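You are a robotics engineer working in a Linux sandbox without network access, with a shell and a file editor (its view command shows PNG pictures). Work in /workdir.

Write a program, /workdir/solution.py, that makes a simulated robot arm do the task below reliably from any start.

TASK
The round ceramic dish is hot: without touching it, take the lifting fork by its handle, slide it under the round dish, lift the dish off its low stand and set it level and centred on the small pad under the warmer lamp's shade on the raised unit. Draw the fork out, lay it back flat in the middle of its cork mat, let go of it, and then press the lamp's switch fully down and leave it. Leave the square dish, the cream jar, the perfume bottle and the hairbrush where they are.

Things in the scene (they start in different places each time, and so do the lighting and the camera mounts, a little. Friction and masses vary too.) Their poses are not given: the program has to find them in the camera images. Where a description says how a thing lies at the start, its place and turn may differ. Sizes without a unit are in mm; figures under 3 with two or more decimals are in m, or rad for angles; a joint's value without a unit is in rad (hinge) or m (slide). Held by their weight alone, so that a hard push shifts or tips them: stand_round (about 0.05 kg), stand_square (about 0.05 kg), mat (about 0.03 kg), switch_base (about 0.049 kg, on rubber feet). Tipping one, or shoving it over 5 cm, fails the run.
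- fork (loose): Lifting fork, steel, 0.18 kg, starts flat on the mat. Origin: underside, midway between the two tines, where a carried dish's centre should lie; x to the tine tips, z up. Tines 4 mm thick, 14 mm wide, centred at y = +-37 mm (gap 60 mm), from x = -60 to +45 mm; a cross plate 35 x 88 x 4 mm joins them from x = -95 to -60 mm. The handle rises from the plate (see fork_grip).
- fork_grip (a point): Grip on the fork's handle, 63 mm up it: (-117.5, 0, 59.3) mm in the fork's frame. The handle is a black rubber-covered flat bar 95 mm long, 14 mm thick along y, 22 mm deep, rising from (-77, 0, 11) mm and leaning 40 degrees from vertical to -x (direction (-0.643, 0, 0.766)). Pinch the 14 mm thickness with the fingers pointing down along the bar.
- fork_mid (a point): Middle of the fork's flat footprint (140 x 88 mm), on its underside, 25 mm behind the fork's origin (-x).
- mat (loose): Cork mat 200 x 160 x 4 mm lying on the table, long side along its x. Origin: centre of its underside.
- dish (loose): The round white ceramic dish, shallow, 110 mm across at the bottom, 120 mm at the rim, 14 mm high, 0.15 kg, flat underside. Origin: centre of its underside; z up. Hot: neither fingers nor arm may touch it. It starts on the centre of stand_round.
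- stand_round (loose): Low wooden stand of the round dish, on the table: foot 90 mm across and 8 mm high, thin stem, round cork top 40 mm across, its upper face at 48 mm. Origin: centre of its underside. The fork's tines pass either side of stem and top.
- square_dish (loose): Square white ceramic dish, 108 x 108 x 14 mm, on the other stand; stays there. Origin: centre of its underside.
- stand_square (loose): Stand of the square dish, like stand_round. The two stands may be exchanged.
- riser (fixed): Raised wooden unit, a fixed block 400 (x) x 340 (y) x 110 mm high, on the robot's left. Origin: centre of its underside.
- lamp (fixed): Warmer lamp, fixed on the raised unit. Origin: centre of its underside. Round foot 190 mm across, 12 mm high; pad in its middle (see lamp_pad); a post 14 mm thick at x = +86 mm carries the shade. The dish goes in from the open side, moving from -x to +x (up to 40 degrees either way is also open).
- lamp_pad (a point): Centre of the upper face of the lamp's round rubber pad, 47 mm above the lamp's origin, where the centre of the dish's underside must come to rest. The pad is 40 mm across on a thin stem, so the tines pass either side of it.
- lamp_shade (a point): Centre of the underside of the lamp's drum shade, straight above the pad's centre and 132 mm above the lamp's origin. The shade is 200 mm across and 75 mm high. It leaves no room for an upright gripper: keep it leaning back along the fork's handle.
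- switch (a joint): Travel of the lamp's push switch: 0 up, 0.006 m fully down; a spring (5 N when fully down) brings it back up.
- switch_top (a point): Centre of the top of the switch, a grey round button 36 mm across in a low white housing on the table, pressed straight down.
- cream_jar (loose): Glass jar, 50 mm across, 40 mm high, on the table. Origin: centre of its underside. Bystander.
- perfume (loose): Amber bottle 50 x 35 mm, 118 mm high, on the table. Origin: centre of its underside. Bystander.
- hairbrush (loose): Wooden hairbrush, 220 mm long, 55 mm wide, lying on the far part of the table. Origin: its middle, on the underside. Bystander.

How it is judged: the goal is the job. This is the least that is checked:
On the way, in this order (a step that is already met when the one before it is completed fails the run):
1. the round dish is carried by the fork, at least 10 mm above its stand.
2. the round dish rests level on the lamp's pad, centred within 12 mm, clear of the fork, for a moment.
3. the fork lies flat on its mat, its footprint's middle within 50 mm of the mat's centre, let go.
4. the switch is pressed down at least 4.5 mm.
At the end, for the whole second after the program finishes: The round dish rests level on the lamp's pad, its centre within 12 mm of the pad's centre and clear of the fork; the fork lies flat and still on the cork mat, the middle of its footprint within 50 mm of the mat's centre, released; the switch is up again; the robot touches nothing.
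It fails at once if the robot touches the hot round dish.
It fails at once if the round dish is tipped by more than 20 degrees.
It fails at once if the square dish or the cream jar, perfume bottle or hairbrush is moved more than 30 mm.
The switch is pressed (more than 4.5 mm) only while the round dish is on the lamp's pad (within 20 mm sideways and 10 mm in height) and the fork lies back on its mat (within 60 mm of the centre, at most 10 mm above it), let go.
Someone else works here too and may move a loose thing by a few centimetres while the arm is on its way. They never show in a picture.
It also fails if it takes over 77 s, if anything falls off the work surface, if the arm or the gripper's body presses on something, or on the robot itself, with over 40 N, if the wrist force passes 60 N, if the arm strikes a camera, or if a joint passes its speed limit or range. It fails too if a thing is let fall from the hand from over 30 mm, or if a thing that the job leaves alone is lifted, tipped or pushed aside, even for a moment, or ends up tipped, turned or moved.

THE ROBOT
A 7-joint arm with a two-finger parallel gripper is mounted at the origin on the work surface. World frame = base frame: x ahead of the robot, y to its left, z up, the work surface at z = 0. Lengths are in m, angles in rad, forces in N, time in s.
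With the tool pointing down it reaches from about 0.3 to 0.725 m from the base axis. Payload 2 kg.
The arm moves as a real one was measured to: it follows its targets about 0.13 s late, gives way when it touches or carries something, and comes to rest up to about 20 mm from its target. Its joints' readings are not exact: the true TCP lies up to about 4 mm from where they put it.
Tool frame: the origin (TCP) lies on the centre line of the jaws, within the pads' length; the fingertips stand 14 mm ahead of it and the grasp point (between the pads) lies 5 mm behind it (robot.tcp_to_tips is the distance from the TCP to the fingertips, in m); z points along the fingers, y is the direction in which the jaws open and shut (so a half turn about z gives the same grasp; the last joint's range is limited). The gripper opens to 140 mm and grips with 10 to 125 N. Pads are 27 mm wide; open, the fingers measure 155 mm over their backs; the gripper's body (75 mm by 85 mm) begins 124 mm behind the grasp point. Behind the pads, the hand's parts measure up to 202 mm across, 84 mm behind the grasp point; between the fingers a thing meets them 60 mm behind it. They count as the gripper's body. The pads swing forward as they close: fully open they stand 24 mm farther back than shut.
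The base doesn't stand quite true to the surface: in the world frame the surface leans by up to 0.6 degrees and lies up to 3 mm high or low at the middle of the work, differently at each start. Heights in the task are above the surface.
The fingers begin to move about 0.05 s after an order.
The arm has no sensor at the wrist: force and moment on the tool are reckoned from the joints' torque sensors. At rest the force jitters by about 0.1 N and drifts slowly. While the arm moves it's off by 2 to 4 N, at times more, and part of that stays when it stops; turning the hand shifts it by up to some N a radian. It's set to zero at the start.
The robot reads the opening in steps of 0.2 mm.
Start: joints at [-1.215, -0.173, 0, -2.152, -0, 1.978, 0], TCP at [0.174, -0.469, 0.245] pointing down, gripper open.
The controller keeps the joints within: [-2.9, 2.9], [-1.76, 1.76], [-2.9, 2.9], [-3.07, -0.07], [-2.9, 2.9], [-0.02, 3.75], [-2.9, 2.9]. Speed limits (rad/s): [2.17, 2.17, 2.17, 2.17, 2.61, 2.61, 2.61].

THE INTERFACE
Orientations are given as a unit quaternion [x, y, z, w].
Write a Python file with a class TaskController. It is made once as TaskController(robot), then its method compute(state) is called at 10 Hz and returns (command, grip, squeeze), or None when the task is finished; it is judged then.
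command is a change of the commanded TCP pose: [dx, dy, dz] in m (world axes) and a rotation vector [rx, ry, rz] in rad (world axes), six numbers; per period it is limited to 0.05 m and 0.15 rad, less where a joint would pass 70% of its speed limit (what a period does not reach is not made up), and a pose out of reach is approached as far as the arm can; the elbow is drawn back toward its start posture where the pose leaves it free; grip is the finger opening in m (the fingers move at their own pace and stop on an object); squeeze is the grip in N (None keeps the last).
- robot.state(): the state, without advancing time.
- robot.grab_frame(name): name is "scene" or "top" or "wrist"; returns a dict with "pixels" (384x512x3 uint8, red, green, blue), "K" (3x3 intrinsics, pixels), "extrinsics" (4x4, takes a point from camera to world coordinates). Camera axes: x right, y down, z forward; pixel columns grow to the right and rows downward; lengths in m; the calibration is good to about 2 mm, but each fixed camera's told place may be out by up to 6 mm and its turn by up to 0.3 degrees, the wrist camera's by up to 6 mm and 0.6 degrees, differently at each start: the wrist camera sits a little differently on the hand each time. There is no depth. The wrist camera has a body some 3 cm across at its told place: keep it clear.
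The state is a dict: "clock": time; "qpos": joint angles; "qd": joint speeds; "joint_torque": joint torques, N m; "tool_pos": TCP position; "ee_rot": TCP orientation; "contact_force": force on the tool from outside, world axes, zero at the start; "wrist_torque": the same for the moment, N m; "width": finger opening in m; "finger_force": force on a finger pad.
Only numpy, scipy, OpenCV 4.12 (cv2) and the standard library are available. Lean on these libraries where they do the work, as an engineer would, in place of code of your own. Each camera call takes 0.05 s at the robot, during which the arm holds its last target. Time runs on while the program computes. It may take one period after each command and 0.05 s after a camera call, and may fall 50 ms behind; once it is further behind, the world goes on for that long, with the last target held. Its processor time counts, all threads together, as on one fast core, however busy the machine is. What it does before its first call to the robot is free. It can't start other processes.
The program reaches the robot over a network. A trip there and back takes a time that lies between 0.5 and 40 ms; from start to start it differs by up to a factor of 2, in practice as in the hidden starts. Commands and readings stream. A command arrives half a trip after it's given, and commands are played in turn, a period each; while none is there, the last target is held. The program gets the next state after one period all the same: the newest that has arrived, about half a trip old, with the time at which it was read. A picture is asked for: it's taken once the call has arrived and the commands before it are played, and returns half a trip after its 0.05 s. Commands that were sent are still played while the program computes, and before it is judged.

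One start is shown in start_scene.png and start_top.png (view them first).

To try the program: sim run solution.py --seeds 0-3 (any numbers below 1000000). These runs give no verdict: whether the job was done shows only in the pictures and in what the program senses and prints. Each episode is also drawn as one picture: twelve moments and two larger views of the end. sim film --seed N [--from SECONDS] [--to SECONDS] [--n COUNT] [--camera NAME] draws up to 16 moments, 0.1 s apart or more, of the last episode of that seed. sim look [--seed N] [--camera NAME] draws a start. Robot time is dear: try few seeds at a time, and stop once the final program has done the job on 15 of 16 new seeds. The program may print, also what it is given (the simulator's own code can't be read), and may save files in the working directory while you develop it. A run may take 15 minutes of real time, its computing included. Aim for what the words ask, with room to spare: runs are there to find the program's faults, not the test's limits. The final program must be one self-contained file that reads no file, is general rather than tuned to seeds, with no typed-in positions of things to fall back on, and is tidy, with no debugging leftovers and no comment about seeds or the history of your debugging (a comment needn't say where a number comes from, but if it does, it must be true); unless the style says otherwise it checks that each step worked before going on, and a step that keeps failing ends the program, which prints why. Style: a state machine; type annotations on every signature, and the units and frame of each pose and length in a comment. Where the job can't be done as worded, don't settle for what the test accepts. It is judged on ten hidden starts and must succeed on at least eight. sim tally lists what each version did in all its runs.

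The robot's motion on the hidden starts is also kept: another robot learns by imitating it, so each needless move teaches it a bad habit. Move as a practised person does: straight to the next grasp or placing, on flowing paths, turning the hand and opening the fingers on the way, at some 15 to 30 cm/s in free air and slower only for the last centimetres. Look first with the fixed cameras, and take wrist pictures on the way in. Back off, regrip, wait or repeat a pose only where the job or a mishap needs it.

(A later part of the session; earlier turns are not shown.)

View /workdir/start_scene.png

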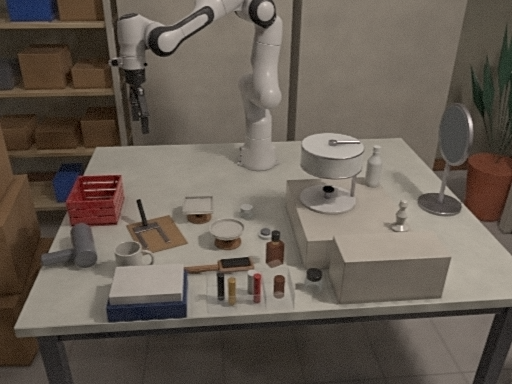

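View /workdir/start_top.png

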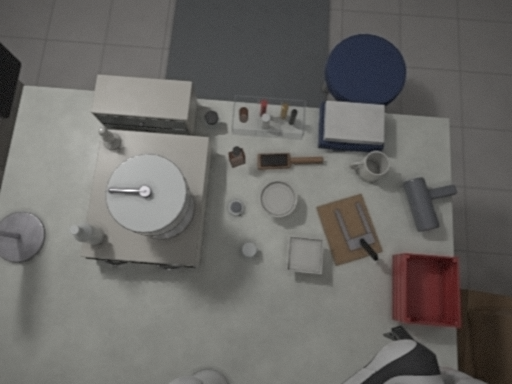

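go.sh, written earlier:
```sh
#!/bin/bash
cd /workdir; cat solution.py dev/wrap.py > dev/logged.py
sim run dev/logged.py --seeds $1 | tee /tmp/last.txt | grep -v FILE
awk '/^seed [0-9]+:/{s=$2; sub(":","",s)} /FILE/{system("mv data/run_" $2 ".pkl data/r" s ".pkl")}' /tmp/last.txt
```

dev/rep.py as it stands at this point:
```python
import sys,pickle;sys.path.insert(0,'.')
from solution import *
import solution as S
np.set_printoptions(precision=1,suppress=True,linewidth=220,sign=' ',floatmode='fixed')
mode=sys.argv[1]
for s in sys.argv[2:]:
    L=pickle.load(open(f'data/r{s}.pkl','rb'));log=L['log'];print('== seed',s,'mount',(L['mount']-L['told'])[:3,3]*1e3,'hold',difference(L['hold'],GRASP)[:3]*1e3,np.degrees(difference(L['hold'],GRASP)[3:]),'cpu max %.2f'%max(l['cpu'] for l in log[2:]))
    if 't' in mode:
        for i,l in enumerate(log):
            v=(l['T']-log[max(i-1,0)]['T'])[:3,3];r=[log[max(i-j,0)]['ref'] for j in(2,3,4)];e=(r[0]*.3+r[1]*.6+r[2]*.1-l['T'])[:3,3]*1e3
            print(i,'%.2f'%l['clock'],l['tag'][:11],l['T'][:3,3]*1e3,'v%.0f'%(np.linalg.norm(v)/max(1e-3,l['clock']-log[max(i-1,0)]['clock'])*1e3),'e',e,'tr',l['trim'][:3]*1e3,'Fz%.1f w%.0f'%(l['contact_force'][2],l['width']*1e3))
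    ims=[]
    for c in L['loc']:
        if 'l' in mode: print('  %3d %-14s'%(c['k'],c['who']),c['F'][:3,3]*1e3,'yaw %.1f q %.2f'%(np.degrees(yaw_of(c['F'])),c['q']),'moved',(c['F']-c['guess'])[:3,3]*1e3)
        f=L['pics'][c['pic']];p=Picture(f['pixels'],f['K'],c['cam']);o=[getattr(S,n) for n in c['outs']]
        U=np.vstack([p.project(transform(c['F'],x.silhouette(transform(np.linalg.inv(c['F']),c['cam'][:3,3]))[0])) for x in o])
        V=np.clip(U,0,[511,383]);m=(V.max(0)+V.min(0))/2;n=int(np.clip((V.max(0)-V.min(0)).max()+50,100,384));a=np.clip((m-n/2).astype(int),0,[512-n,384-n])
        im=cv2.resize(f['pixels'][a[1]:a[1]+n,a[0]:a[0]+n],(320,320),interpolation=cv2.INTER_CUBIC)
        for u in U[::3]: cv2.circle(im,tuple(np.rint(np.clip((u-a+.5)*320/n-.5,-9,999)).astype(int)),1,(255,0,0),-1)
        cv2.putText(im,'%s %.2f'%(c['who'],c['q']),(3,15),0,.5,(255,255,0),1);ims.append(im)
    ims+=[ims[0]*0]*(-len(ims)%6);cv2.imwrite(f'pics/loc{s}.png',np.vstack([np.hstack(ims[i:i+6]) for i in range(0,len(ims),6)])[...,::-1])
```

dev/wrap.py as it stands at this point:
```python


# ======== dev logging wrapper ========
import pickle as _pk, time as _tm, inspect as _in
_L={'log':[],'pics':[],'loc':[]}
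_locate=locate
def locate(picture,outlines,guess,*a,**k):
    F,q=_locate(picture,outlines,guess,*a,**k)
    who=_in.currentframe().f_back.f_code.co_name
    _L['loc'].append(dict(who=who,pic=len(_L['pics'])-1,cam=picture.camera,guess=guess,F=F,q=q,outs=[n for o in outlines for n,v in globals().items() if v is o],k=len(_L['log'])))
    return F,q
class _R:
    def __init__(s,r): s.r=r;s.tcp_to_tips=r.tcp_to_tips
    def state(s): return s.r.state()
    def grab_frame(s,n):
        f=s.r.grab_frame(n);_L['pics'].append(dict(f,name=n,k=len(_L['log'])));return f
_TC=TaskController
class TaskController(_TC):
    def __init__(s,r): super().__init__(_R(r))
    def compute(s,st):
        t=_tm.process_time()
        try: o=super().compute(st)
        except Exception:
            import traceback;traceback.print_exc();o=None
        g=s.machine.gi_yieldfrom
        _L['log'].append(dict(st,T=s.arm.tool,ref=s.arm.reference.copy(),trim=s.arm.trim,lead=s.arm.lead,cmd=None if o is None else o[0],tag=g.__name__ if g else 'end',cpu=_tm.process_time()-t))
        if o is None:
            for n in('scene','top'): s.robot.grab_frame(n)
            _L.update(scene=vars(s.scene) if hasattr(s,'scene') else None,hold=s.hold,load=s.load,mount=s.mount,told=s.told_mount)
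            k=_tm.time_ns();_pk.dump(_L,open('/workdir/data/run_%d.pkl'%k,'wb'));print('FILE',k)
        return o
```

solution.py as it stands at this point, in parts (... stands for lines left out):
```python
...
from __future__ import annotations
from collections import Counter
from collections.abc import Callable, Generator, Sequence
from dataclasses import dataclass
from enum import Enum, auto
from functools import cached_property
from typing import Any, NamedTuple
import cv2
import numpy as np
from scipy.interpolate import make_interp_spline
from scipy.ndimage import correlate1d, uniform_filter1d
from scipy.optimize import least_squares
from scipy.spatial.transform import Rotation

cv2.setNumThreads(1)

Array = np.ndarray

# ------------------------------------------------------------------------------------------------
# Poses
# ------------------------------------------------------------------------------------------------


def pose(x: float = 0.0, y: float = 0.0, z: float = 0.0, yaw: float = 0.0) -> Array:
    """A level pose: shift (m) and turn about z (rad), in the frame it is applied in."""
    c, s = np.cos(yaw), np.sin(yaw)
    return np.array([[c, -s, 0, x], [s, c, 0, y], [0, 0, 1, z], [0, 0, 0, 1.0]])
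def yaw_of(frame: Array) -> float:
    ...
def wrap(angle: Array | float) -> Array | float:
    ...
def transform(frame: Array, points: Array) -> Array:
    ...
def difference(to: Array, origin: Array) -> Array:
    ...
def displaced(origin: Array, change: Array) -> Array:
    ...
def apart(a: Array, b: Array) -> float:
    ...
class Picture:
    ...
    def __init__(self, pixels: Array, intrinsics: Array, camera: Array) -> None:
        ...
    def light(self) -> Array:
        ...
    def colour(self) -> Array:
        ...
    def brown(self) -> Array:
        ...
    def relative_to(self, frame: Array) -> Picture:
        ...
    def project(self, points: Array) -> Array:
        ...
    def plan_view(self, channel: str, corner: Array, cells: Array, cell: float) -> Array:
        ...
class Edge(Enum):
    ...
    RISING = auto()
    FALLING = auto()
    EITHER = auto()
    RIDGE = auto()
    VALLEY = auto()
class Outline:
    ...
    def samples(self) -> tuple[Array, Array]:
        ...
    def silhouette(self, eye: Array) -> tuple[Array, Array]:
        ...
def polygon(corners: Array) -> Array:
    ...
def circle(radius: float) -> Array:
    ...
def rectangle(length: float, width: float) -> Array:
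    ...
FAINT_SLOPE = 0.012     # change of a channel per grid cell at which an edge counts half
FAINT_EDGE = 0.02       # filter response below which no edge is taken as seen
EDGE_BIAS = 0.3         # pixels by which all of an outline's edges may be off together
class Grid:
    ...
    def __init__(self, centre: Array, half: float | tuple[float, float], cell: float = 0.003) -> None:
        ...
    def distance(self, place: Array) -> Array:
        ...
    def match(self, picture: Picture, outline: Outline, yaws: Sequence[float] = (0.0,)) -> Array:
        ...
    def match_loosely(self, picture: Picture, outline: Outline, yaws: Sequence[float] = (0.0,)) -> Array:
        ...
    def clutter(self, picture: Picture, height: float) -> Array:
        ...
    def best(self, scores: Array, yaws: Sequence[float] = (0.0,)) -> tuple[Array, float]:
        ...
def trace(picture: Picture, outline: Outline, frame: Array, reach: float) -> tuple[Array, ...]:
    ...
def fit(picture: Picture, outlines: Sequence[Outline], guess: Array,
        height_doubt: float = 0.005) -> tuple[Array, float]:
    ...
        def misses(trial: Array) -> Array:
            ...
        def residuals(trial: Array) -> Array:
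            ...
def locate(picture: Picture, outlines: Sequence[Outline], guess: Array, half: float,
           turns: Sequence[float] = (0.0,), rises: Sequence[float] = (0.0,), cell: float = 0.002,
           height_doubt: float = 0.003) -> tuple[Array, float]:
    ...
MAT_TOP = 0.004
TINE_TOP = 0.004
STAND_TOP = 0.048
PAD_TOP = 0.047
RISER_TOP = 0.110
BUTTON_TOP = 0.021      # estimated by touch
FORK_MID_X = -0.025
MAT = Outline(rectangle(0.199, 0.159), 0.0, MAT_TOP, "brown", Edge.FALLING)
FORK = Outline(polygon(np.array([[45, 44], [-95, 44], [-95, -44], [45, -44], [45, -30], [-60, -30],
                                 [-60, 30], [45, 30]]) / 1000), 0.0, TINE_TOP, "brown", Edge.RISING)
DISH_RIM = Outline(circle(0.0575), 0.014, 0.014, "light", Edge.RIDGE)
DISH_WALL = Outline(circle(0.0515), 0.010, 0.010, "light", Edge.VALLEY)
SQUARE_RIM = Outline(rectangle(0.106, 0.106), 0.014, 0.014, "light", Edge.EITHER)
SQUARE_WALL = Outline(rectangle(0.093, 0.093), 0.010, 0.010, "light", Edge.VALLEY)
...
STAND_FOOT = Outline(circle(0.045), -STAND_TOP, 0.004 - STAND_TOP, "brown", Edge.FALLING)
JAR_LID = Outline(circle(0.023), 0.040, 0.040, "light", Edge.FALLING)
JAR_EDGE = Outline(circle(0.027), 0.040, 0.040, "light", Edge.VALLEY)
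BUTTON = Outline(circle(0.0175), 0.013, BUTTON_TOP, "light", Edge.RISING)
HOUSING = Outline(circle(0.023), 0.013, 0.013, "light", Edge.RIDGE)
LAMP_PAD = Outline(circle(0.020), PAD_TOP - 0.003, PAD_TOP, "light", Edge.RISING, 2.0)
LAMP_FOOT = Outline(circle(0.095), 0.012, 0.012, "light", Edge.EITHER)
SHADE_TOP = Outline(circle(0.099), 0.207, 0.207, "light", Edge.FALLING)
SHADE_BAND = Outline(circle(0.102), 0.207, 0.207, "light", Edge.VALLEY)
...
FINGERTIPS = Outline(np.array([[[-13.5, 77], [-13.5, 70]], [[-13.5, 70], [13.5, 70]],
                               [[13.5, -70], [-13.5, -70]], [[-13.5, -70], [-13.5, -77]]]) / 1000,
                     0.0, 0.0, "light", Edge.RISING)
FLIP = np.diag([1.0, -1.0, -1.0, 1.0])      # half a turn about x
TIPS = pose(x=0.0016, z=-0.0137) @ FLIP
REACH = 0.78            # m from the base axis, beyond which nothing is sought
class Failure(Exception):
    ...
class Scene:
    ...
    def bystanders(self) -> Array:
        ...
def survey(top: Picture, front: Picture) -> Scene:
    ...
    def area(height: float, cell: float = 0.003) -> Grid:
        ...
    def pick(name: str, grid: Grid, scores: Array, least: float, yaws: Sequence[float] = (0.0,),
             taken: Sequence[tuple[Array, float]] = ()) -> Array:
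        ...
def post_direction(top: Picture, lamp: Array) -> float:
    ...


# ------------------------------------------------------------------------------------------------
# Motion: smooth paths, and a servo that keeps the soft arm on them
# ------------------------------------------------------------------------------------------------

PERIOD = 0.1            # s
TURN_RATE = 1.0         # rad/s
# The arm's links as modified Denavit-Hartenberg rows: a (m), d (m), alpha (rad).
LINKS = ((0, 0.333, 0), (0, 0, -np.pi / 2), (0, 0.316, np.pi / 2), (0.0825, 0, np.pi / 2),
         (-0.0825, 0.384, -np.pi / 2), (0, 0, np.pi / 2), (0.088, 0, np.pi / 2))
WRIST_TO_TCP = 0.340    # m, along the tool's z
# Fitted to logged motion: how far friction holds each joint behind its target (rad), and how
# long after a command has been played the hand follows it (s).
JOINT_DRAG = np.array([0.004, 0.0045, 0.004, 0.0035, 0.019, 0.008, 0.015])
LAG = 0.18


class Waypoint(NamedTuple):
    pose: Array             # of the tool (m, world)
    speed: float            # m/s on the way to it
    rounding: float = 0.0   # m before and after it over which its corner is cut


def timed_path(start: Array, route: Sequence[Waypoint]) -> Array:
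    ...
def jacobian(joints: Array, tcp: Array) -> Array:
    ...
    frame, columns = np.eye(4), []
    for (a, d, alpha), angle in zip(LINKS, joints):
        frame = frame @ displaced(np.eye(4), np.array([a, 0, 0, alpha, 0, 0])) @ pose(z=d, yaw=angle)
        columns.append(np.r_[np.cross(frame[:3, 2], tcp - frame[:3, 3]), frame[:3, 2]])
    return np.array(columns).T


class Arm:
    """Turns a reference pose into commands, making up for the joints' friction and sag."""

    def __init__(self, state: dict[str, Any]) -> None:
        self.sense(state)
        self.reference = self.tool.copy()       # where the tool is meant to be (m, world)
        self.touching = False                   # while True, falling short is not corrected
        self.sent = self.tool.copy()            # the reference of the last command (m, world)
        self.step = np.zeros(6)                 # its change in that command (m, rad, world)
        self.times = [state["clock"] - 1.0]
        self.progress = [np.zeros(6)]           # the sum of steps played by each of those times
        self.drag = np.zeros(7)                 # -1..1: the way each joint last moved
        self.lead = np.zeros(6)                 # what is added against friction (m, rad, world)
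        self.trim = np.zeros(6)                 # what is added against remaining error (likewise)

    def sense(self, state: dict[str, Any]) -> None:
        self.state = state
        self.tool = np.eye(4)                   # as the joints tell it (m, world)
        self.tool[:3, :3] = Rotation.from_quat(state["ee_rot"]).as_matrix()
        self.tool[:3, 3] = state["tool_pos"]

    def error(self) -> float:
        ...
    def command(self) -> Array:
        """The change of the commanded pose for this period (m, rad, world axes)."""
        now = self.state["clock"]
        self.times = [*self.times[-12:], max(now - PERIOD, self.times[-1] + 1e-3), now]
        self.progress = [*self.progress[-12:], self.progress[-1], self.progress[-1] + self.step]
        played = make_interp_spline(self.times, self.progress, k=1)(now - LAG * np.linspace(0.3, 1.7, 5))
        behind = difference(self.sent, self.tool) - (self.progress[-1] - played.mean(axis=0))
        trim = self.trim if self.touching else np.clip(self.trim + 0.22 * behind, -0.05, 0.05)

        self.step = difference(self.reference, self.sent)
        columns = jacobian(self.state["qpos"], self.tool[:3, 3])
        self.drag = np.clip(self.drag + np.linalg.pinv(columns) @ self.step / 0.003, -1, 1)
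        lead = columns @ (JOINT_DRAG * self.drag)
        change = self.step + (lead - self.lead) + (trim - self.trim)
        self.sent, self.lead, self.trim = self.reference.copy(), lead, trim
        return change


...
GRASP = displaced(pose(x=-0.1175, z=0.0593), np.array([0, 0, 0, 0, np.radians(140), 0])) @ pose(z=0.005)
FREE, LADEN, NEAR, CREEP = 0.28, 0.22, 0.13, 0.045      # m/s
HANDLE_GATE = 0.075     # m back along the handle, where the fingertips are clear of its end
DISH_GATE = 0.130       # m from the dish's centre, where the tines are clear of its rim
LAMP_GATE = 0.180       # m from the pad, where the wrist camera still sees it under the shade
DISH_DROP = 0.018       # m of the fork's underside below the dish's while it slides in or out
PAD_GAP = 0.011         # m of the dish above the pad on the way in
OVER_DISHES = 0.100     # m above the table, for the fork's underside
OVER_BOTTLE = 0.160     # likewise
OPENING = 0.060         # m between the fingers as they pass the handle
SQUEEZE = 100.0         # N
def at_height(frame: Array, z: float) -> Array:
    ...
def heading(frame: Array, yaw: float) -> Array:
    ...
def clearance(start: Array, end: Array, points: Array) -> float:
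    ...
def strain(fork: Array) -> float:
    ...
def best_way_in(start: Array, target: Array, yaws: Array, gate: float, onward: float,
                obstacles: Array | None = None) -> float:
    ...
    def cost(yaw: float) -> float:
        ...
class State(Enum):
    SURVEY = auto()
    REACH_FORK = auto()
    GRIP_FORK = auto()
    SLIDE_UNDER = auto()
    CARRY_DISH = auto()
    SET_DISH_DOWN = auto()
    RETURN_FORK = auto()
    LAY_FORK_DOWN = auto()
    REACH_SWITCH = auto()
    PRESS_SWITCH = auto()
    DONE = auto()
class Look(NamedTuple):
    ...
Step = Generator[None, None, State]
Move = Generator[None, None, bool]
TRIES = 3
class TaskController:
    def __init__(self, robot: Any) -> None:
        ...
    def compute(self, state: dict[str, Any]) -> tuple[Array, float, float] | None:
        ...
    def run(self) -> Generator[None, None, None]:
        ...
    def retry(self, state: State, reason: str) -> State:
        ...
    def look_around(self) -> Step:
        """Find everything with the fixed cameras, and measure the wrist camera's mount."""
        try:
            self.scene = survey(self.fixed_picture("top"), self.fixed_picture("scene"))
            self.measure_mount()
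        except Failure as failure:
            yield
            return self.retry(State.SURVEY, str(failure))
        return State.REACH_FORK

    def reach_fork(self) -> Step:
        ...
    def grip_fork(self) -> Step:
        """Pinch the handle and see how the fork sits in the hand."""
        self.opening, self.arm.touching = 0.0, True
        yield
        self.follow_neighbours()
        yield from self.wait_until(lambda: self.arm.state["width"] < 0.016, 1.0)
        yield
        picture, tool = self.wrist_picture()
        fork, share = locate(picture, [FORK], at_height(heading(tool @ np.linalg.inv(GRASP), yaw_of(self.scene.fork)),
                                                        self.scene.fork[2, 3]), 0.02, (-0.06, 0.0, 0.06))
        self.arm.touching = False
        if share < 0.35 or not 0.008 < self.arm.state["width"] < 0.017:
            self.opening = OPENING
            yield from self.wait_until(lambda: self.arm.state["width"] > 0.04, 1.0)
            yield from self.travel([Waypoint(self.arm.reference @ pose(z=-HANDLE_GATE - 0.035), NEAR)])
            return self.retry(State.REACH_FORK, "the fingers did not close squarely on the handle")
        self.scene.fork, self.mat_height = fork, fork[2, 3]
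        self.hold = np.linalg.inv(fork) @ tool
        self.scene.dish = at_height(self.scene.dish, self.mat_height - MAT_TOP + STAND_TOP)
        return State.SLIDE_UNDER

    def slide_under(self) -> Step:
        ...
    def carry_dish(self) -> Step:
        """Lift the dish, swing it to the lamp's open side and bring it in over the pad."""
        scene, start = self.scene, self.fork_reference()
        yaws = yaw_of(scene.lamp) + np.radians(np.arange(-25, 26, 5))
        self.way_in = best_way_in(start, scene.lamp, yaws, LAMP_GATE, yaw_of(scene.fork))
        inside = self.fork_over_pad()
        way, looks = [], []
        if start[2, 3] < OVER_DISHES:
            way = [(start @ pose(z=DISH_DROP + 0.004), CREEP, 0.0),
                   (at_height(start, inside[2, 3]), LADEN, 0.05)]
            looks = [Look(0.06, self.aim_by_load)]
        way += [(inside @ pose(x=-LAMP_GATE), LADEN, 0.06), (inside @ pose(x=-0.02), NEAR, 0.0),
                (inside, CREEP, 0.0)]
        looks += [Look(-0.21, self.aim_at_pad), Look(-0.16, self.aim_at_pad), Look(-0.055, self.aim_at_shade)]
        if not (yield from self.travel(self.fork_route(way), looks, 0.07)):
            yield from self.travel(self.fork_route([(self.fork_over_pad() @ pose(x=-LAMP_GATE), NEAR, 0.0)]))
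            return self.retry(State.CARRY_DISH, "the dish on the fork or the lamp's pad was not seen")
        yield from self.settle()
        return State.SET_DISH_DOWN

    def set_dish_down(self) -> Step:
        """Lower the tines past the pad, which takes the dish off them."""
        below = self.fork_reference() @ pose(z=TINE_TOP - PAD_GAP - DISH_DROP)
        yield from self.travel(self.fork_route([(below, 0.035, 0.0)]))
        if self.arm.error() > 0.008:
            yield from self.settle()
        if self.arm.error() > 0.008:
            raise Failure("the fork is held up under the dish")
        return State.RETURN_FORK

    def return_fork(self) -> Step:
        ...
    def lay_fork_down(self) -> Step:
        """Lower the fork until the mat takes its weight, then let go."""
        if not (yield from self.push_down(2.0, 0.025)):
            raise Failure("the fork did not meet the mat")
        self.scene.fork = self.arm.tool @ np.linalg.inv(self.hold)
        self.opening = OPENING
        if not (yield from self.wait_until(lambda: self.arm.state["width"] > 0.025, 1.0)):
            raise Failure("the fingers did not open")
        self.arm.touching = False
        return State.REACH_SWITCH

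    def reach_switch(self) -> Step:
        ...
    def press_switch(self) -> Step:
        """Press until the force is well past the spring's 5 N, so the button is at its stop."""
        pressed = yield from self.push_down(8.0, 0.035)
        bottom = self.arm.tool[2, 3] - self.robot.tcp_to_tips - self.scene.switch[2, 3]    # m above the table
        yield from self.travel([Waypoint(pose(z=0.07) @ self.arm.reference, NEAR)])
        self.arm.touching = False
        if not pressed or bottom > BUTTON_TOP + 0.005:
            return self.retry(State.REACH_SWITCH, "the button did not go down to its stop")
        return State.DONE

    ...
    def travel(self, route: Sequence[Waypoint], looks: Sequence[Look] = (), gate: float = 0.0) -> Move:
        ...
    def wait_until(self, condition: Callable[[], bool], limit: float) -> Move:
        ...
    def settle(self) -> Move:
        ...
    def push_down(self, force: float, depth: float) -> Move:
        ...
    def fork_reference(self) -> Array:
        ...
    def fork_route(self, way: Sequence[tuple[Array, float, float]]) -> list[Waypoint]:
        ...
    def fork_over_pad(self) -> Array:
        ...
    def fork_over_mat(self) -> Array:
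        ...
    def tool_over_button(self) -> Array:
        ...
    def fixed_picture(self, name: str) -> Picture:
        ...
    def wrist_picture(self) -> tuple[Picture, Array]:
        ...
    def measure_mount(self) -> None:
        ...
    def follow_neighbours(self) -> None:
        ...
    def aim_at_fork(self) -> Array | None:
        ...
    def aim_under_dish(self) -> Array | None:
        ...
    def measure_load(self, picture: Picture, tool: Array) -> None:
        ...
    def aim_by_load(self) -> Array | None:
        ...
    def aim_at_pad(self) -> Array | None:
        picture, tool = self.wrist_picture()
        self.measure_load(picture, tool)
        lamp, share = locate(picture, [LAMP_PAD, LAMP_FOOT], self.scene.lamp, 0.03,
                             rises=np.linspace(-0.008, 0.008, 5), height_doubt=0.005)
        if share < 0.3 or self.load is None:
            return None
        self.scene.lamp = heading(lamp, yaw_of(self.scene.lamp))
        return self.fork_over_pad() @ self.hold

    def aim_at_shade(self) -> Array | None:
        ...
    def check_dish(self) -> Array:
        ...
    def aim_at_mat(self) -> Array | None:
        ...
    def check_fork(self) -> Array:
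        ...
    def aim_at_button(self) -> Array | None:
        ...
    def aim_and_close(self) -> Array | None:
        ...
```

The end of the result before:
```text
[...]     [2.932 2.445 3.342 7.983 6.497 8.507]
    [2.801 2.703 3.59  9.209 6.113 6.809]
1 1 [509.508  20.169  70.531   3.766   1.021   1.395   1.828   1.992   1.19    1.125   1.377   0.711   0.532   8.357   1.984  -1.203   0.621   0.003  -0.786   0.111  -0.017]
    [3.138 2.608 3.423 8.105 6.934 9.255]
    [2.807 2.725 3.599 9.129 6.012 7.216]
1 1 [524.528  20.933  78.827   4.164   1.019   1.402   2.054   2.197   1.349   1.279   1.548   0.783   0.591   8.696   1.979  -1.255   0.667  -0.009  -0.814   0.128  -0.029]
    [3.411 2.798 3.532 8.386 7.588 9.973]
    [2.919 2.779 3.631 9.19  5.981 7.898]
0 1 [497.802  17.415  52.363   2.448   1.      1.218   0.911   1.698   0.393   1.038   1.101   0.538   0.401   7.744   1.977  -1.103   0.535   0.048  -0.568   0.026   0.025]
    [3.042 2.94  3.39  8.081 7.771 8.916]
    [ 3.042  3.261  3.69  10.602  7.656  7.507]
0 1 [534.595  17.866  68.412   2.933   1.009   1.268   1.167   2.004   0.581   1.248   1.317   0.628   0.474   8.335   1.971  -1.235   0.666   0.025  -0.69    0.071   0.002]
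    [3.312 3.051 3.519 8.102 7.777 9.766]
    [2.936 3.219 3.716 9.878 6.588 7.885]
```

```bash
cd /workdir; python3 - <<'E'
s=open('solution.py').read()
a=s.index("# Fitted to logged motion");b=s.index("class Waypoint")
s=s[:a]+'''FLANGE_TO_TCP = 0.233   # m, likewise
# The arm is drawn to its target as by springs and dampers at each joint and at the flange.
# This model of it agrees with logged motion to about 3 mm.
JOINT_SPRING = np.diag([40.0, 30, 50, 25, 35, 25, 10])              # N m/rad
JOINT_DAMPER = np.diag([4.9, 7.3, 6.1, 6.1, 3.7, 2.4, 1.2])         # N m s/rad
JOINT_FRICTION = np.array([1.1, 1.7, 0.5, 1.0, 1.1, 0.55, 0.4])     # N m
FLANGE_SPRING = np.diag([500.0] * 3 + [17.5] * 3)                   # N/m, N m/rad
FLANGE_DAMPER = np.diag([52.0] * 3 + [2.4] * 3)                     # N s/m, N m s/rad
FLANGE_MASS = np.diag([7.0] * 3 + [0.0] * 3)                        # kg
LAG = 0.14              # s by which the tool then follows its reference


'''+s[b:]
s=s.replace("TURN_RATE = 1.0 ","TURN_RATE = 1.2 ")
a=s.index("class Arm:");b=s.index("    def sense(")
s=s[:a]+'''class Arm:
    """Turns a reference pose into commands that lead it by as much as the arm will trail."""

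    def __init__(self, state: dict[str, Any]) -> None:
        self.sense(state)
        self.reference = self.tool.copy()       # where the tool is to go next (m, world)
        self.recent = [self.tool.copy()] * 2    # the two references before it, oldest first
        self.target = self.tool.copy()          # the pose commanded so far (m, world)
        self.trim = np.zeros(6)                 # summed error, added to commands (m, rad, world)
        self.touching = False                   # while True, errors are not summed

'''+s[b:]
a=s.index('        now = self.state["clock"]');b=s.index("# ------------------------------------------------------------------------------------------------\n# Planning")
s=s[:a]+'''        last, due = self.recent
        before, after = difference(due, last) / PERIOD, difference(self.reference, due) / PERIOD
        if not self.touching:
            # Error along the path is mostly a matter of timing, and is left alone.
            scale = np.array([1, 1, 1, 0.2, 0.2, 0.2])          # m per m, m per rad
            error, way = difference(last, self.tool) * scale, before * scale
            error -= way * (way @ error) / (way @ way + 0.03 ** 2)
            self.trim = np.clip(self.trim + 0.22 * error / scale, -0.03 / scale, 0.03 / scale)
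        lead = self.lead((before + after) / 2, (after - before) / PERIOD)
        change = difference(displaced(due, lead + self.trim), self.target)
        change /= max(1.0, np.linalg.norm(change[:3]) / 0.05, np.linalg.norm(change[3:]) / 0.15)
        self.recent, self.target = [due, self.reference.copy()], displaced(self.target, change)
        return change

    def lead(self, velocity: Array, acceleration: Array) -> Array:
        """How far the target must be ahead for the tool to move so (m, rad and s, world axes)."""
        joints = self.state["qpos"]
        at_tool = jacobian(joints, self.tool[:3, 3])
        at_flange = jacobian(joints, (self.tool @ pose(z=-FLANGE_TO_TCP))[:3, 3])
        speeds, gains = (np.linalg.pinv(at_tool) @ np.c_[velocity, acceleration]).T
        torque = (JOINT_FRICTION * np.tanh(speeds / 0.015) + JOINT_DAMPER @ speeds
                  + at_flange.T @ (FLANGE_DAMPER @ at_flange @ speeds + FLANGE_MASS @ at_flange @ gains))
        return at_tool @ np.linalg.solve(JOINT_SPRING + at_flange.T @ FLANGE_SPRING @ at_flange, torque)


'''+s[b:]
s=s.replace('''        self.scene.dish = at_height(self.scene.dish, self.mat_height - MAT_TOP + STAND_TOP)
''','''        self.scene.dish = at_height(self.scene.dish, self.mat_height - MAT_TOP + STAND_TOP)
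        self.scene.lamp = at_height(self.scene.lamp, self.mat_height - MAT_TOP + RISER_TOP)
''')
s=s.replace('''locate(picture, [LAMP_PAD, LAMP_FOOT], self.scene.lamp, 0.03,
                             rises=np.linspace(-0.008, 0.008, 5), height_doubt=0.005)''','locate(picture, [LAMP_PAD], self.scene.lamp, 0.03, height_doubt=0.0005)')
s=s.replace("Look(-0.21, self.aim_at_pad), Look(-0.16, self.aim_at_pad), Look(-0.055, self.aim_at_shade)]","Look(-0.19, self.aim_at_pad), Look(-0.08, self.aim_at_shade), Look(-0.03, self.aim_at_shade)]")
s=s.replace('''        return State.RETURN_FORK

    def return_fork''','''        self.fixed_picture("scene")
        return State.RETURN_FORK

    def return_fork''')
s=s.replace('''        yield from self.travel([Waypoint(pose(z=0.07) @ self.arm.reference, NEAR)])
        self.arm.touching = False
''','''        self.arm.touching = False
        yield from self.travel([Waypoint(pose(z=0.07) @ self.arm.reference, NEAR)])
''')
open('solution.py','w').write(s)
s=open('dev/rep.py').read()
s=s.replace("for j in(2,3,4)]","for j in(2,2,3)]").replace("r[0]*.3+r[1]*.6+r[2]*.1","r[0]*.3+r[1]*.4+r[2]*.3")
s=s.replace("    ims=[]\n","""    Rf=np.array([l['ref'][:3,3] for l in log]);E={}
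    for i,l in enumerate(log[4:],4):
        P=np.vstack([np.linspace(Rf[j-1],Rf[j],20) for j in range(max(1,i-5),i+1)]);E.setdefault(l['tag'],[]).append((np.linalg.norm(P-l['T'][:3,3],axis=1).min(),l['clock']))
    print('  off-path max mm @end time:',' '.join('%s %.1f@%.1f'%(k[:9],max(v)[0]*1e3,v[-1][1]) for k,v in E.items()))
    ims=[]
""",1)
open('dev/rep.py','w').write(s)
E
python3 dev/rep.py x 4; dev/go.sh 6-6; python3 dev/rep.py tl 6
```

```text
== seed 4 mount [ 2.3  0.0 -5.2] hold [ 0.4 -0.5  1.0] [-0.1 -0.1 -0.3] cpu max 0.03
  off-path max mm @end time: reach_for 8.3@4.6 grip_fork 2.2@5.0 slide_und 14.3@8.3 carry_dis 7.9@13.3 set_dish_ 4.8@14.5 return_fo 9.8@18.2 lay_fork_ 4.3@19.1 reach_swi 16.2@22.5 press_swi 14.0@24.6 end 13.9@24.7
seed 6: ran (25.27 s, 0.86 s of it while the program computed)
  peaks (forces smoothed over 0.04 s; joint_speed as a share of its limit): {'wrist_N': 14.55, 'joint_speed': 0.39}
  printed:
    Done: the dish is on the pad, the fork on its mat, and the switch was pressed.
seed 6 drawn, picture: /workdir/pics/film_27_6.png
1 run
Traceback (most recent call last):
  File "/workdir/dev/rep.py", line 7, in <module>
    L=pickle.load(open(f'data/r{s}.pkl','rb'));log=L['log'];print('== seed',s,'mount',(L['mount']-L['told'])[:3,3]*1e3,'hold',difference(L['hold'],GRASP)[:3]*1e3,np.degrees(difference(L['hold'],GRASP)[3:]),'cpu max %.2f'%max(l['cpu'] for l in log[2:]))
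ModuleNotFoundError: No module named 'program'
```

```bash
cd /workdir; sed -i 's/lead=s.arm.lead,//' dev/wrap.py; python3 -c "
import sys,pickle,solution;sys.modules['program']=solution
L=pickle.load(open('data/r6.pkl','rb'))
for l in L['log']: l.pop('lead')
pickle.dump(L,open('data/r6.pkl','wb'))"; python3 dev/rep.py tl 6 | cut -c1-200 | awk 'NR%2==1 || !/ tr /'
```

```text
== seed 6 mount [ 0.2  1.8  3.0] hold [ 0.9 -0.6 -0.4] [-0.1  0.1  0.2] cpu max 0.05
1 1.14 reach_fork [ 174.1 -468.6  244.6] v0 e [ 2.3 -0.3 -0.9] tr [ 0.0 -0.0  0.0] Fz0.3 w134
3 1.34 reach_fork [ 180.4 -468.7  240.1] v61 e [ 0.9 -0.6  1.6] tr [ 0.1 -0.2  0.7] Fz1.3 w84
5 1.54 reach_fork [ 206.8 -470.5  231.5] v165 e [-0.2 -1.5 -0.2] tr [-0.1 -0.8  1.0] Fz0.8 w60
7 1.74 reach_fork [ 245.5 -476.5  216.5] v217 e [-2.2  0.6 -0.4] tr [-0.6 -0.8  0.6] Fz1.4 w60
9 1.94 reach_fork [ 283.7 -483.4  196.8] v217 e [-3.1  3.6  4.0] tr [-0.9  0.4  1.4] Fz1.3 w60
11 2.14 reach_fork [ 320.9 -486.3  179.8] v199 e [-3.0  2.4  5.5] tr [-0.9  1.6  3.3] Fz2.3 w60
13 2.41 reach_fork [ 364.5 -489.4  162.0] v170 e [-9.0  1.8  7.6] tr [-0.9  1.9  4.7] Fz2.3 w60
15 2.61 reach_fork [ 397.6 -488.6  151.3] v186 e [-7.2  3.6 -0.2] tr [-2.1  3.5  4.3] Fz3.6 w60
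17 2.88 reach_fork [ 427.4 -473.7  124.9] v147 e [-7.9 -5.9  4.9] tr [-2.9  3.1  3.1] Fz2.8 w60
19 3.08 reach_fork [ 438.4 -468.3  109.4] v102 e [ 1.0 -3.7 -0.4] tr [-2.3  1.4  2.6] Fz3.2 w60
21 3.27 reach_fork [ 451.9 -461.3   89.4] v132 e [ 2.4 -2.5  0.2] tr [-1.4  0.2  2.6] Fz3.1 w60
23 3.54 reach_fork [ 464.5 -453.1   68.5] v68 e [ 1.4 -4.0  5.3] tr [ 0.2 -1.0  3.5] Fz2.9 w60
25 3.74 reach_fork [ 471.3 -450.8   62.0] v44 e [ 2.0 -2.3  2.3] tr [ 1.6 -2.0  4.2] Fz2.7 w60
27 3.94 grip_fork [ 476.3 -450.3   59.0] v24 e [ 0.0 -1.1  1.2] tr [ 1.9 -2.2  4.4] Fz1.8 w60
29 4.21 grip_fork [ 477.2 -450.5   58.8] v2 e [-0.2 -0.5  0.6] tr [ 1.9 -2.2  4.4] Fz4.5 w13
31 4.54 slide_under [ 477.4 -450.7   59.1] v0 e [-0.5 -0.4  0.3] tr [ 1.7 -2.4  4.5] Fz2.5 w12
33 4.74 slide_under [ 476.0 -450.1   61.1] v22 e [-2.1  2.0  3.3] tr [ 1.2 -2.1  4.8] Fz-0.8 w12
35 4.94 slide_under [ 465.6 -443.1   71.8] v103 e [-0.7  1.9  5.7] tr [ 1.5 -1.6  7.0] Fz0.6 w12
37 5.14 slide_under [ 447.4 -426.4   84.6] v152 e [-0.6  0.7  1.5] tr [ 1.3 -1.8  8.7] Fz1.0 w12
39 5.40 slide_under [ 435.3 -396.9   86.3] v113 e [-1.4 -4.4 -0.3] tr [ 0.4 -2.0  8.4] Fz1.7 w12
41 5.60 slide_under [ 438.4 -376.9   85.3] v109 e [-1.1  1.2 -0.0] tr [-0.5 -1.5  8.4] Fz1.4 w12
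43 5.80 slide_under [ 449.6 -356.0   85.0] v126 e [-0.3  3.0  0.2] tr [-1.0 -1.0  8.5] Fz0.9 w12
45 6.07 slide_under [ 462.4 -329.9   86.7] v91 e [ 0.1 -1.5 -1.5] tr [-0.9 -1.1  8.0] Fz0.7 w12
47 6.27 slide_under [ 471.1 -314.8   86.4] v86 e [ 2.4  1.2 -1.2] tr [-0.2 -1.1  7.4] Fz1.7 w12
49 6.53 slide_under [ 478.6 -303.0   84.6] v33 e [ 1.6  0.1  0.6] tr [ 0.5 -1.2  7.6] Fz0.3 w12
51 6.73 slide_under [ 481.0 -299.9   84.7] v16 e [ 2.3  1.3  0.6] tr [ 1.5 -0.6  7.8] Fz0.4 w12
53 6.93 slide_under [ 481.7 -298.6   84.7] v4 e [ 2.2  0.9  0.6] tr [ 2.5 -0.1  8.1] Fz0.4 w12
55 7.13 slide_under [ 481.9 -298.4   84.7] v2 e [ 2.0  0.7  0.6] tr [ 3.4  0.2  8.3] Fz0.3 w12
57 7.33 carry_dish [ 482.3 -297.8   84.7] v4 e [ 1.6 -0.0  0.6] tr [ 4.1  0.3  8.6] Fz0.7 w12
59 7.53 carry_dish [ 482.5 -296.7   85.3] v10 e [ 1.4 -1.1  1.6] tr [ 4.8  0.0  9.0] Fz0.3 w12
61 7.73 carry_dish [ 482.7 -296.9   91.1] v37 e [ 1.1 -0.9  1.8] tr [ 5.3 -0.5  9.4] Fz0.7 w12
63 7.93 carry_dish [ 483.6 -298.8  102.4] v65 e [ 0.3  1.1  0.8] tr [ 5.6 -0.3  9.6] Fz-0.3 w12
65 8.13 carry_dish [ 484.9 -300.8  124.1] v130 e [-1.0  3.1  2.6] tr [ 5.2  0.9  9.6] Fz-1.1 w12
67 8.33 carry_dish [ 484.6 -297.8  162.1] v206 e [-1.1  2.5  3.2] tr [ 4.8  1.4  9.7] Fz-0.0 w12
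69 8.59 carry_dish [ 483.0 -277.9  204.0] v159 e [-1.9 -1.7 -3.9] tr [ 4.1  1.5  9.3] Fz1.3 w12
71 8.79 carry_dish [ 479.0 -243.8  216.5] v197 e [-3.3 -1.5 -0.0] tr [ 2.7  1.2  9.7] Fz0.5 w12
73 8.99 carry_dish [ 472.4 -201.3  220.2] v216 e [-3.0 -2.0 -1.1] tr [ 1.2  1.0  9.4] Fz0.2 w12
75 9.19 carry_dish [ 463.9 -158.3  220.9] v219 e [-0.9 -2.2 -1.8] tr [ 0.4  0.9  8.6] Fz-1.1 w12
77 9.39 carry_dish [ 455.5 -116.0  220.0] v215 e [ 1.1 -1.9 -0.9] tr [ 0.6  0.9  8.1] Fz-0.5 w12
79 9.59 carry_dish [448.7 -73.7 218.8] v213 e [ 1.6 -1.5  0.4] tr [ 1.1  1.0  8.2] Fz0.2 w12
81 9.79 carry_dish [443.6 -32.7 218.1] v204 e [ 1.5 -1.0  1.0] tr [ 1.7  1.1  8.6] Fz-0.2 w12
83 9.99 carry_dish [ 441.9    4.8  218.4] v182 e [ 1.3 -0.7  0.8] tr [ 2.1  1.1  9.0] Fz-0.3 w12
85 10.26 carry_dish [ 444.4   43.6  218.1] v133 e [ 1.2 -6.9  1.1] tr [ 2.8  1.1  9.3] Fz-0.1 w12
87 10.46 carry_dish [ 448.2   63.1  217.7] v106 e [ 0.7  1.6  1.4] tr [ 3.1  1.1  9.9] Fz0.2 w12
89 10.66 carry_dish [ 454.4   87.8  218.0] v132 e [-0.1  2.0  1.1] tr [  2.9   1.3  10.5] Fz1.0 w12
91 10.86 carry_dish [ 460.7  113.2  219.8] v129 e [ 0.5  1.1 -0.6] tr [  2.9   1.5  10.5] Fz0.9 w12
93 11.12 carry_dish [ 468.6  142.4  218.9] v108 e [-0.1 -3.8  0.3] tr [  3.3   1.4  10.3] Fz0.0 w12
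95 11.32 carry_dish [ 476.2  158.0  217.4] v90 e [-0.8  3.1  1.7] tr [  2.9   1.7  10.9] Fz0.6 w12
97 11.58 carry_dish [ 482.3  178.2  216.5] v76 e [-2.2 -1.6  2.7] tr [  2.1   2.2  12.0] Fz-0.2 w12
99 11.78 carry_dish [ 483.7  186.5  216.8] v38 e [-0.8 -0.8  2.3] tr [  1.8   2.3  13.1] Fz0.4 w12
101 11.98 set_dish_do [ 484.5  192.0  218.7] v26 e [-0.2 -1.4  0.5] tr [  1.8   2.1  13.5] Fz0.0 w12
103 12.18 set_dish_do [ 485.0  193.1  221.2] v13 e [-0.3 -1.6 -2.3] tr [  1.7   1.4  12.9] Fz-0.3 w12
105 12.38 set_dish_do [ 485.8  191.7  220.0] v19 e [-1.1 -0.2 -3.8] tr [  1.3   1.1  11.8] Fz1.4 w12
107 12.58 set_dish_do [ 485.1  192.1  211.9] v45 e [-0.4 -0.5 -1.1] tr [  1.0   1.0  11.2] Fz1.3 w12
109 12.78 set_dish_do [ 484.9  192.7  204.9] v27 e [-0.2 -1.2 -0.4] tr [  0.9   0.6  10.9] Fz1.2 w12
111 12.98 set_dish_do [ 485.7  192.1  200.4] v24 e [-1.0 -0.5 -1.9] tr [  0.6   0.2  10.2] Fz1.0 w12
113 13.18 return_fork [ 485.8  191.2  196.6] v16 e [-1.1  0.3 -1.7] tr [ 0.1  0.3  9.3] Fz0.4 w12
115 13.45 return_fork [ 485.9  190.1  196.3] v11 e [-1.4  0.8 -2.2] tr [-0.5  0.5  8.4] Fz0.6 w12
117 13.65 return_fork [ 482.5  179.0  192.7] v72 e [-0.0  5.3  1.5] tr [-1.2  0.9  8.6] Fz0.9 w12
119 13.85 return_fork [ 475.7  161.0  191.9] v105 e [ 1.4  5.7  2.3] tr [-1.4  1.1  9.7] Fz1.0 w12
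121 14.05 return_fork [ 466.5  137.5  193.9] v134 e [ 2.5  2.7  0.3] tr [-1.0  0.9 10.0] Fz0.8 w12
123 14.25 return_fork [ 456.8  108.4  195.8] v159 e [ 3.0  1.9 -1.4] tr [-0.0  0.6  9.5] Fz0.4 w12
125 14.45 return_fork [ 447.2   75.1  197.6] v179 e [ 2.6  2.3 -0.6] tr [ 0.8  0.2  9.1] Fz1.2 w12
127 14.65 return_fork [ 437.6   38.1  203.5] v201 e [ 1.9  0.8  0.1] tr [ 1.5  0.1  9.4] Fz1.3 w12
129 14.92 return_fork [432.8 -16.4 214.2] v203 e [ 1.0  9.9 -4.8] tr [ 1.8  0.1  8.3] Fz1.6 w12
131 15.12 return_fork [437.1 -55.3 211.4] v219 e [-0.8 -2.3 -2.2] tr [ 1.4  0.1  7.2] Fz1.5 w12
133 15.32 return_fork [ 443.6 -109.9  204.4] v289 e [ 0.2 -1.2  1.0] tr [ 1.1  0.0  7.3] Fz0.8 w12
135 15.52 return_fork [ 452.9 -164.5  199.4] v276 e [-0.5 -0.5  1.4] tr [ 0.9 -0.1  7.9] Fz2.0 w12
137 15.72 return_fork [ 461.9 -218.7  194.8] v276 e [-1.0 -0.1  1.4] tr [ 0.6 -0.2  8.5] Fz0.5 w12
139 15.92 return_fork [ 470.3 -273.3  190.6] v277 e [-1.0  0.6  1.0] tr [ 0.2 -0.4  9.0] Fz0.9 w12
141 16.12 return_fork [ 477.1 -329.0  186.0] v283 e [ 0.8  2.5  0.9] tr [ 0.4 -0.3  9.3] Fz1.9 w12
143 16.32 return_fork [ 484.8 -383.3  180.8] v271 e [ 1.6  3.2  0.9] tr [ 1.3 -0.2  9.7] Fz1.7 w12
145 16.57 return_fork [ 493.7 -437.5  162.7] v208 e [ 0.2  9.5  6.1] tr [ 2.0 -0.3 10.1] Fz0.9 w12
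147 16.77 return_fork [ 498.2 -456.8  135.6] v171 e [-2.0  2.3  3.6] tr [ 1.5 -0.2 10.1] Fz2.0 w12
149 17.04 return_fork [ 498.8 -463.2   96.1] v123 e [-2.9  2.5  5.7] tr [  0.3   0.6  10.2] Fz0.9 w12
151 17.24 return_fork [ 497.2 -462.5   76.0] v92 e [-1.4  2.0  0.9] tr [-0.5  1.6 10.0] Fz0.8 w12
153 17.44 return_fork [ 498.2 -461.0   67.1] v32 e [-2.4  0.7  0.0] tr [-1.4  2.0  9.8] Fz1.2 w12
155 17.64 lay_fork_do [ 500.7 -460.2   66.0] v11 e [-4.9 -0.0 -1.7] tr [-1.4  2.0  9.8] Fz0.8 w12
157 17.84 lay_fork_do [ 501.7 -460.7   63.3] v20 e [-5.9  0.5 -3.4] tr [-1.4  2.0  9.8] Fz0.7 w12
159 18.04 lay_fork_do [ 502.0 -461.1   58.3] v24 e [-6.2  0.9 -3.4] tr [-1.4  2.0  9.8] Fz5.0 w12
161 18.24 reach_switc [ 502.0 -460.5   58.4] v5 e [-6.2  0.3 -6.8] tr [-2.7  2.1  8.3] Fz3.0 w43
163 18.44 reach_switc [ 495.9 -460.0   56.5] v45 e [-1.1 -0.8 -3.5] tr [-4.2  1.6  6.6] Fz2.2 w60
165 18.64 reach_switc [ 481.6 -467.0   67.6] v122 e [ 3.1  0.4 -0.6] tr [-3.7  1.3  6.9] Fz1.6 w60
167 18.84 reach_switc [ 460.6 -476.4   98.0] v209 e [ 3.2 -0.9 -1.8] tr [-3.1  0.5  7.4] Fz1.7 w60
169 19.11 reach_switc [ 441.8 -467.7  133.5] v126 e [ 4.3 -3.8 -7.9] tr [-2.3  1.2  6.2] Fz3.2 w60
171 19.31 reach_switc [ 444.0 -431.9  143.2] v216 e [-0.6 -2.4 -2.6] tr [-2.3  1.1  5.5] Fz3.4 w60
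173 19.51 reach_switc [ 454.0 -377.2  147.8] v290 e [-2.9 -4.4 -3.7] tr [-3.1  1.3  4.1] Fz2.0 w60
175 19.71 reach_switc [ 460.8 -320.1  150.4] v283 e [-0.7 -7.9 -4.3] tr [-3.3  1.5  2.3] Fz3.2 w60
177 19.91 reach_switc [ 465.7 -266.7  149.8] v265 e [ 3.3 -7.7 -1.7] tr [-1.7  1.4  1.4] Fz2.1 w60
179 20.11 reach_switc [ 473.8 -214.1  149.5] v267 e [ 4.0 -6.7  0.6] tr [ 0.6  1.1  1.5] Fz1.2 w60
181 20.31 reach_switc [ 484.2 -161.6  151.1] v267 e [ 2.6 -5.5  1.0] tr [ 2.3  1.0  2.1] Fz1.6 w60
183 20.51 reach_switc [ 493.6 -108.9  151.9] v273 e [ 2.1 -4.6  2.2] tr [ 3.3  0.9  2.8] Fz0.8 w60
185 20.71 reach_switc [500.4 -57.7 158.0] v255 e [ 4.2 -2.3 -2.1] tr [ 5.2  0.7  2.8] Fz0.8 w60
187 20.98 reach_switc [513.0  -5.0 154.4] v162 e [-1.0 -3.0 -1.7] tr [ 5.2  0.4  1.5] Fz1.0 w60
189 21.24 reach_switc [ 518.7   34.3  123.6] v193 e [-3.0 -2.9  9.3] tr [ 4.3  2.0  2.6] Fz0.8 w54
191 21.44 reach_switc [ 522.2   46.9   93.6] v168 e [-5.3  0.0  2.8] tr [ 2.5  2.9  2.7] Fz1.6 w4
193 21.64 reach_switc [ 523.2   52.8   61.6] v154 e [-6.4 -3.9  2.4] tr [-0.4  1.6  2.6] Fz0.2 w0
195 21.84 reach_switc [ 519.9   53.0   42.8] v74 e [-3.3 -4.0  4.8] tr [-2.2 -0.3  3.1] Fz-0.5 w0
197 22.04 press_switc [ 517.7   50.2   38.6] v19 e [-1.1 -1.3  3.6] tr [-2.6 -0.9  3.7] Fz-0.0 w0
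199 22.24 press_switc [ 517.1   48.3   37.4] v12 e [-0.5  0.7  2.0] tr [-2.6 -0.9  3.7] Fz1.3 w0
201 22.44 press_switc [ 517.1   48.3   35.9] v8 e [-0.5  0.7 -1.5] tr [-2.6 -0.9  3.7] Fz2.7 w0
203 22.64 press_switc [ 517.0   48.3   33.3] v14 e [-0.4  0.7 -3.9] tr [-2.6 -0.9  3.7] Fz3.2 w0
205 22.84 press_switc [ 517.0   48.3   31.0] v8 e [-0.4  0.7 -6.6] tr [-2.7 -0.7  2.7] Fz13.0 w0
207 23.04 press_switc [ 517.1   48.4   31.2] v2 e [-0.5  0.6 -9.1] tr [-2.9 -0.4  0.4] Fz7.0 w0
209 23.24 press_switc [ 517.0   48.0   35.2] v32 e [-0.3  1.0 -3.2] tr [-3.0 -0.1  0.2] Fz2.1 w0
211 23.44 press_switc [ 514.5   46.5   48.7] v81 e [ 2.1  2.5  3.9] tr [-2.5  0.8  0.3] Fz-0.4 w0
213 23.64 press_switc [ 513.6   47.0   70.5] v113 e [ 3.0  2.0  4.5] tr [-1.2  1.9  0.7] Fz0.7 w0
215 23.84 end [ 513.8   49.3   86.7] v66 e [ 2.9 -0.3  1.6] tr [-0.5  2.0  1.1] Fz0.1 w0
  off-path max mm @end time: reach_for 5.7@3.8 grip_fork 1.1@4.2 slide_und 3.4@7.1 carry_dis 3.6@11.9 set_dish_ 2.8@13.1 return_fo 4.3@17.4 lay_fork_ 6.3@18.1 reach_swi 7.5@21.9 press_swi 3.9@23.7 end
    0 measure_mount  [-0.1  2.1  3.0] yaw 0.2 q 0.94 moved [-0.1  2.1  3.0]
   12 aim_at_fork    [ 576.2 -396.2    3.9] yaw 29.2 q 0.86 moved [-2.8  5.8 -0.1]
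   16 aim_at_fork    [ 576.0 -395.3    3.9] yaw 29.3 q 0.91 moved [-0.2  0.9  0.0]
   21 aim_at_fork    [ 576.7 -395.1    3.9] yaw 29.3 q 0.84 moved [ 0.7  0.2  0.0]
   30 grip_fork      [ 576.0 -394.6    4.1] yaw 29.3 q 0.86 moved [-0.9 -0.1  0.2]
   30 aim_under_dish [ 540.6 -198.5   48.1] yaw 0.0 q 0.82 moved [-5.4  5.5 -0.0]
   38 aim_under_dish [ 540.6 -199.3   48.2] yaw 0.0 q 0.87 moved [ 0.0 -0.9  0.1]
   43 aim_under_dish [ 541.2 -199.8   48.2] yaw 0.0 q 0.77 moved [ 0.5 -0.5 -0.0]
   47 aim_under_dish [ 541.7 -200.2   48.2] yaw 0.0 q 0.75 moved [ 0.5 -0.4 -0.0]
   67 measure_load   [-0.1 -0.6  4.0] yaw 0.0 q 0.69 moved [-0.1 -0.6 -0.0]
   84 measure_load   [-0.6 -1.3  4.0] yaw -0.0 q 0.85 moved [-0.6 -1.3 -0.0]
   84 aim_at_pad     [ 518.4  299.3  110.1] yaw 93.0 q 0.99 moved [-3.6 -0.7  0.0]
   92 aim_at_shade   [ 523.2  298.5  110.1] yaw 93.1 q 0.91 moved [ 4.8 -0.7  0.0]
   96 aim_at_shade   [ 522.7  299.5  110.1] yaw 93.1 q 0.80 moved [ 4.3  0.2  0.0]
  128 check_dish     [ 510.2  288.5  157.1] yaw 93.0 q 0.32 moved [ -8.2 -10.8  -0.0]
  144 aim_at_mat     [ 571.0 -415.0   -0.3] yaw 30.5 q 0.54 moved [-5.0  5.0 -0.3]
  147 aim_at_mat     [ 572.0 -415.5   -0.9] yaw 30.1 q 0.66 moved [ 1.1 -0.5 -1.0]
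  167 check_fork     [ 601.6 -405.4    5.6] yaw 29.1 q 0.87 moved [-0.6 -0.1 -0.4]
  185 aim_at_button  [ 516.7   49.0    0.1] yaw -0.0 q 0.85 moved [-5.3  4.0  0.1]
  188 aim_at_button  [ 516.6   49.0    0.1] yaw -0.0 q 0.79 moved [-0.1 -0.1  0.0]
```

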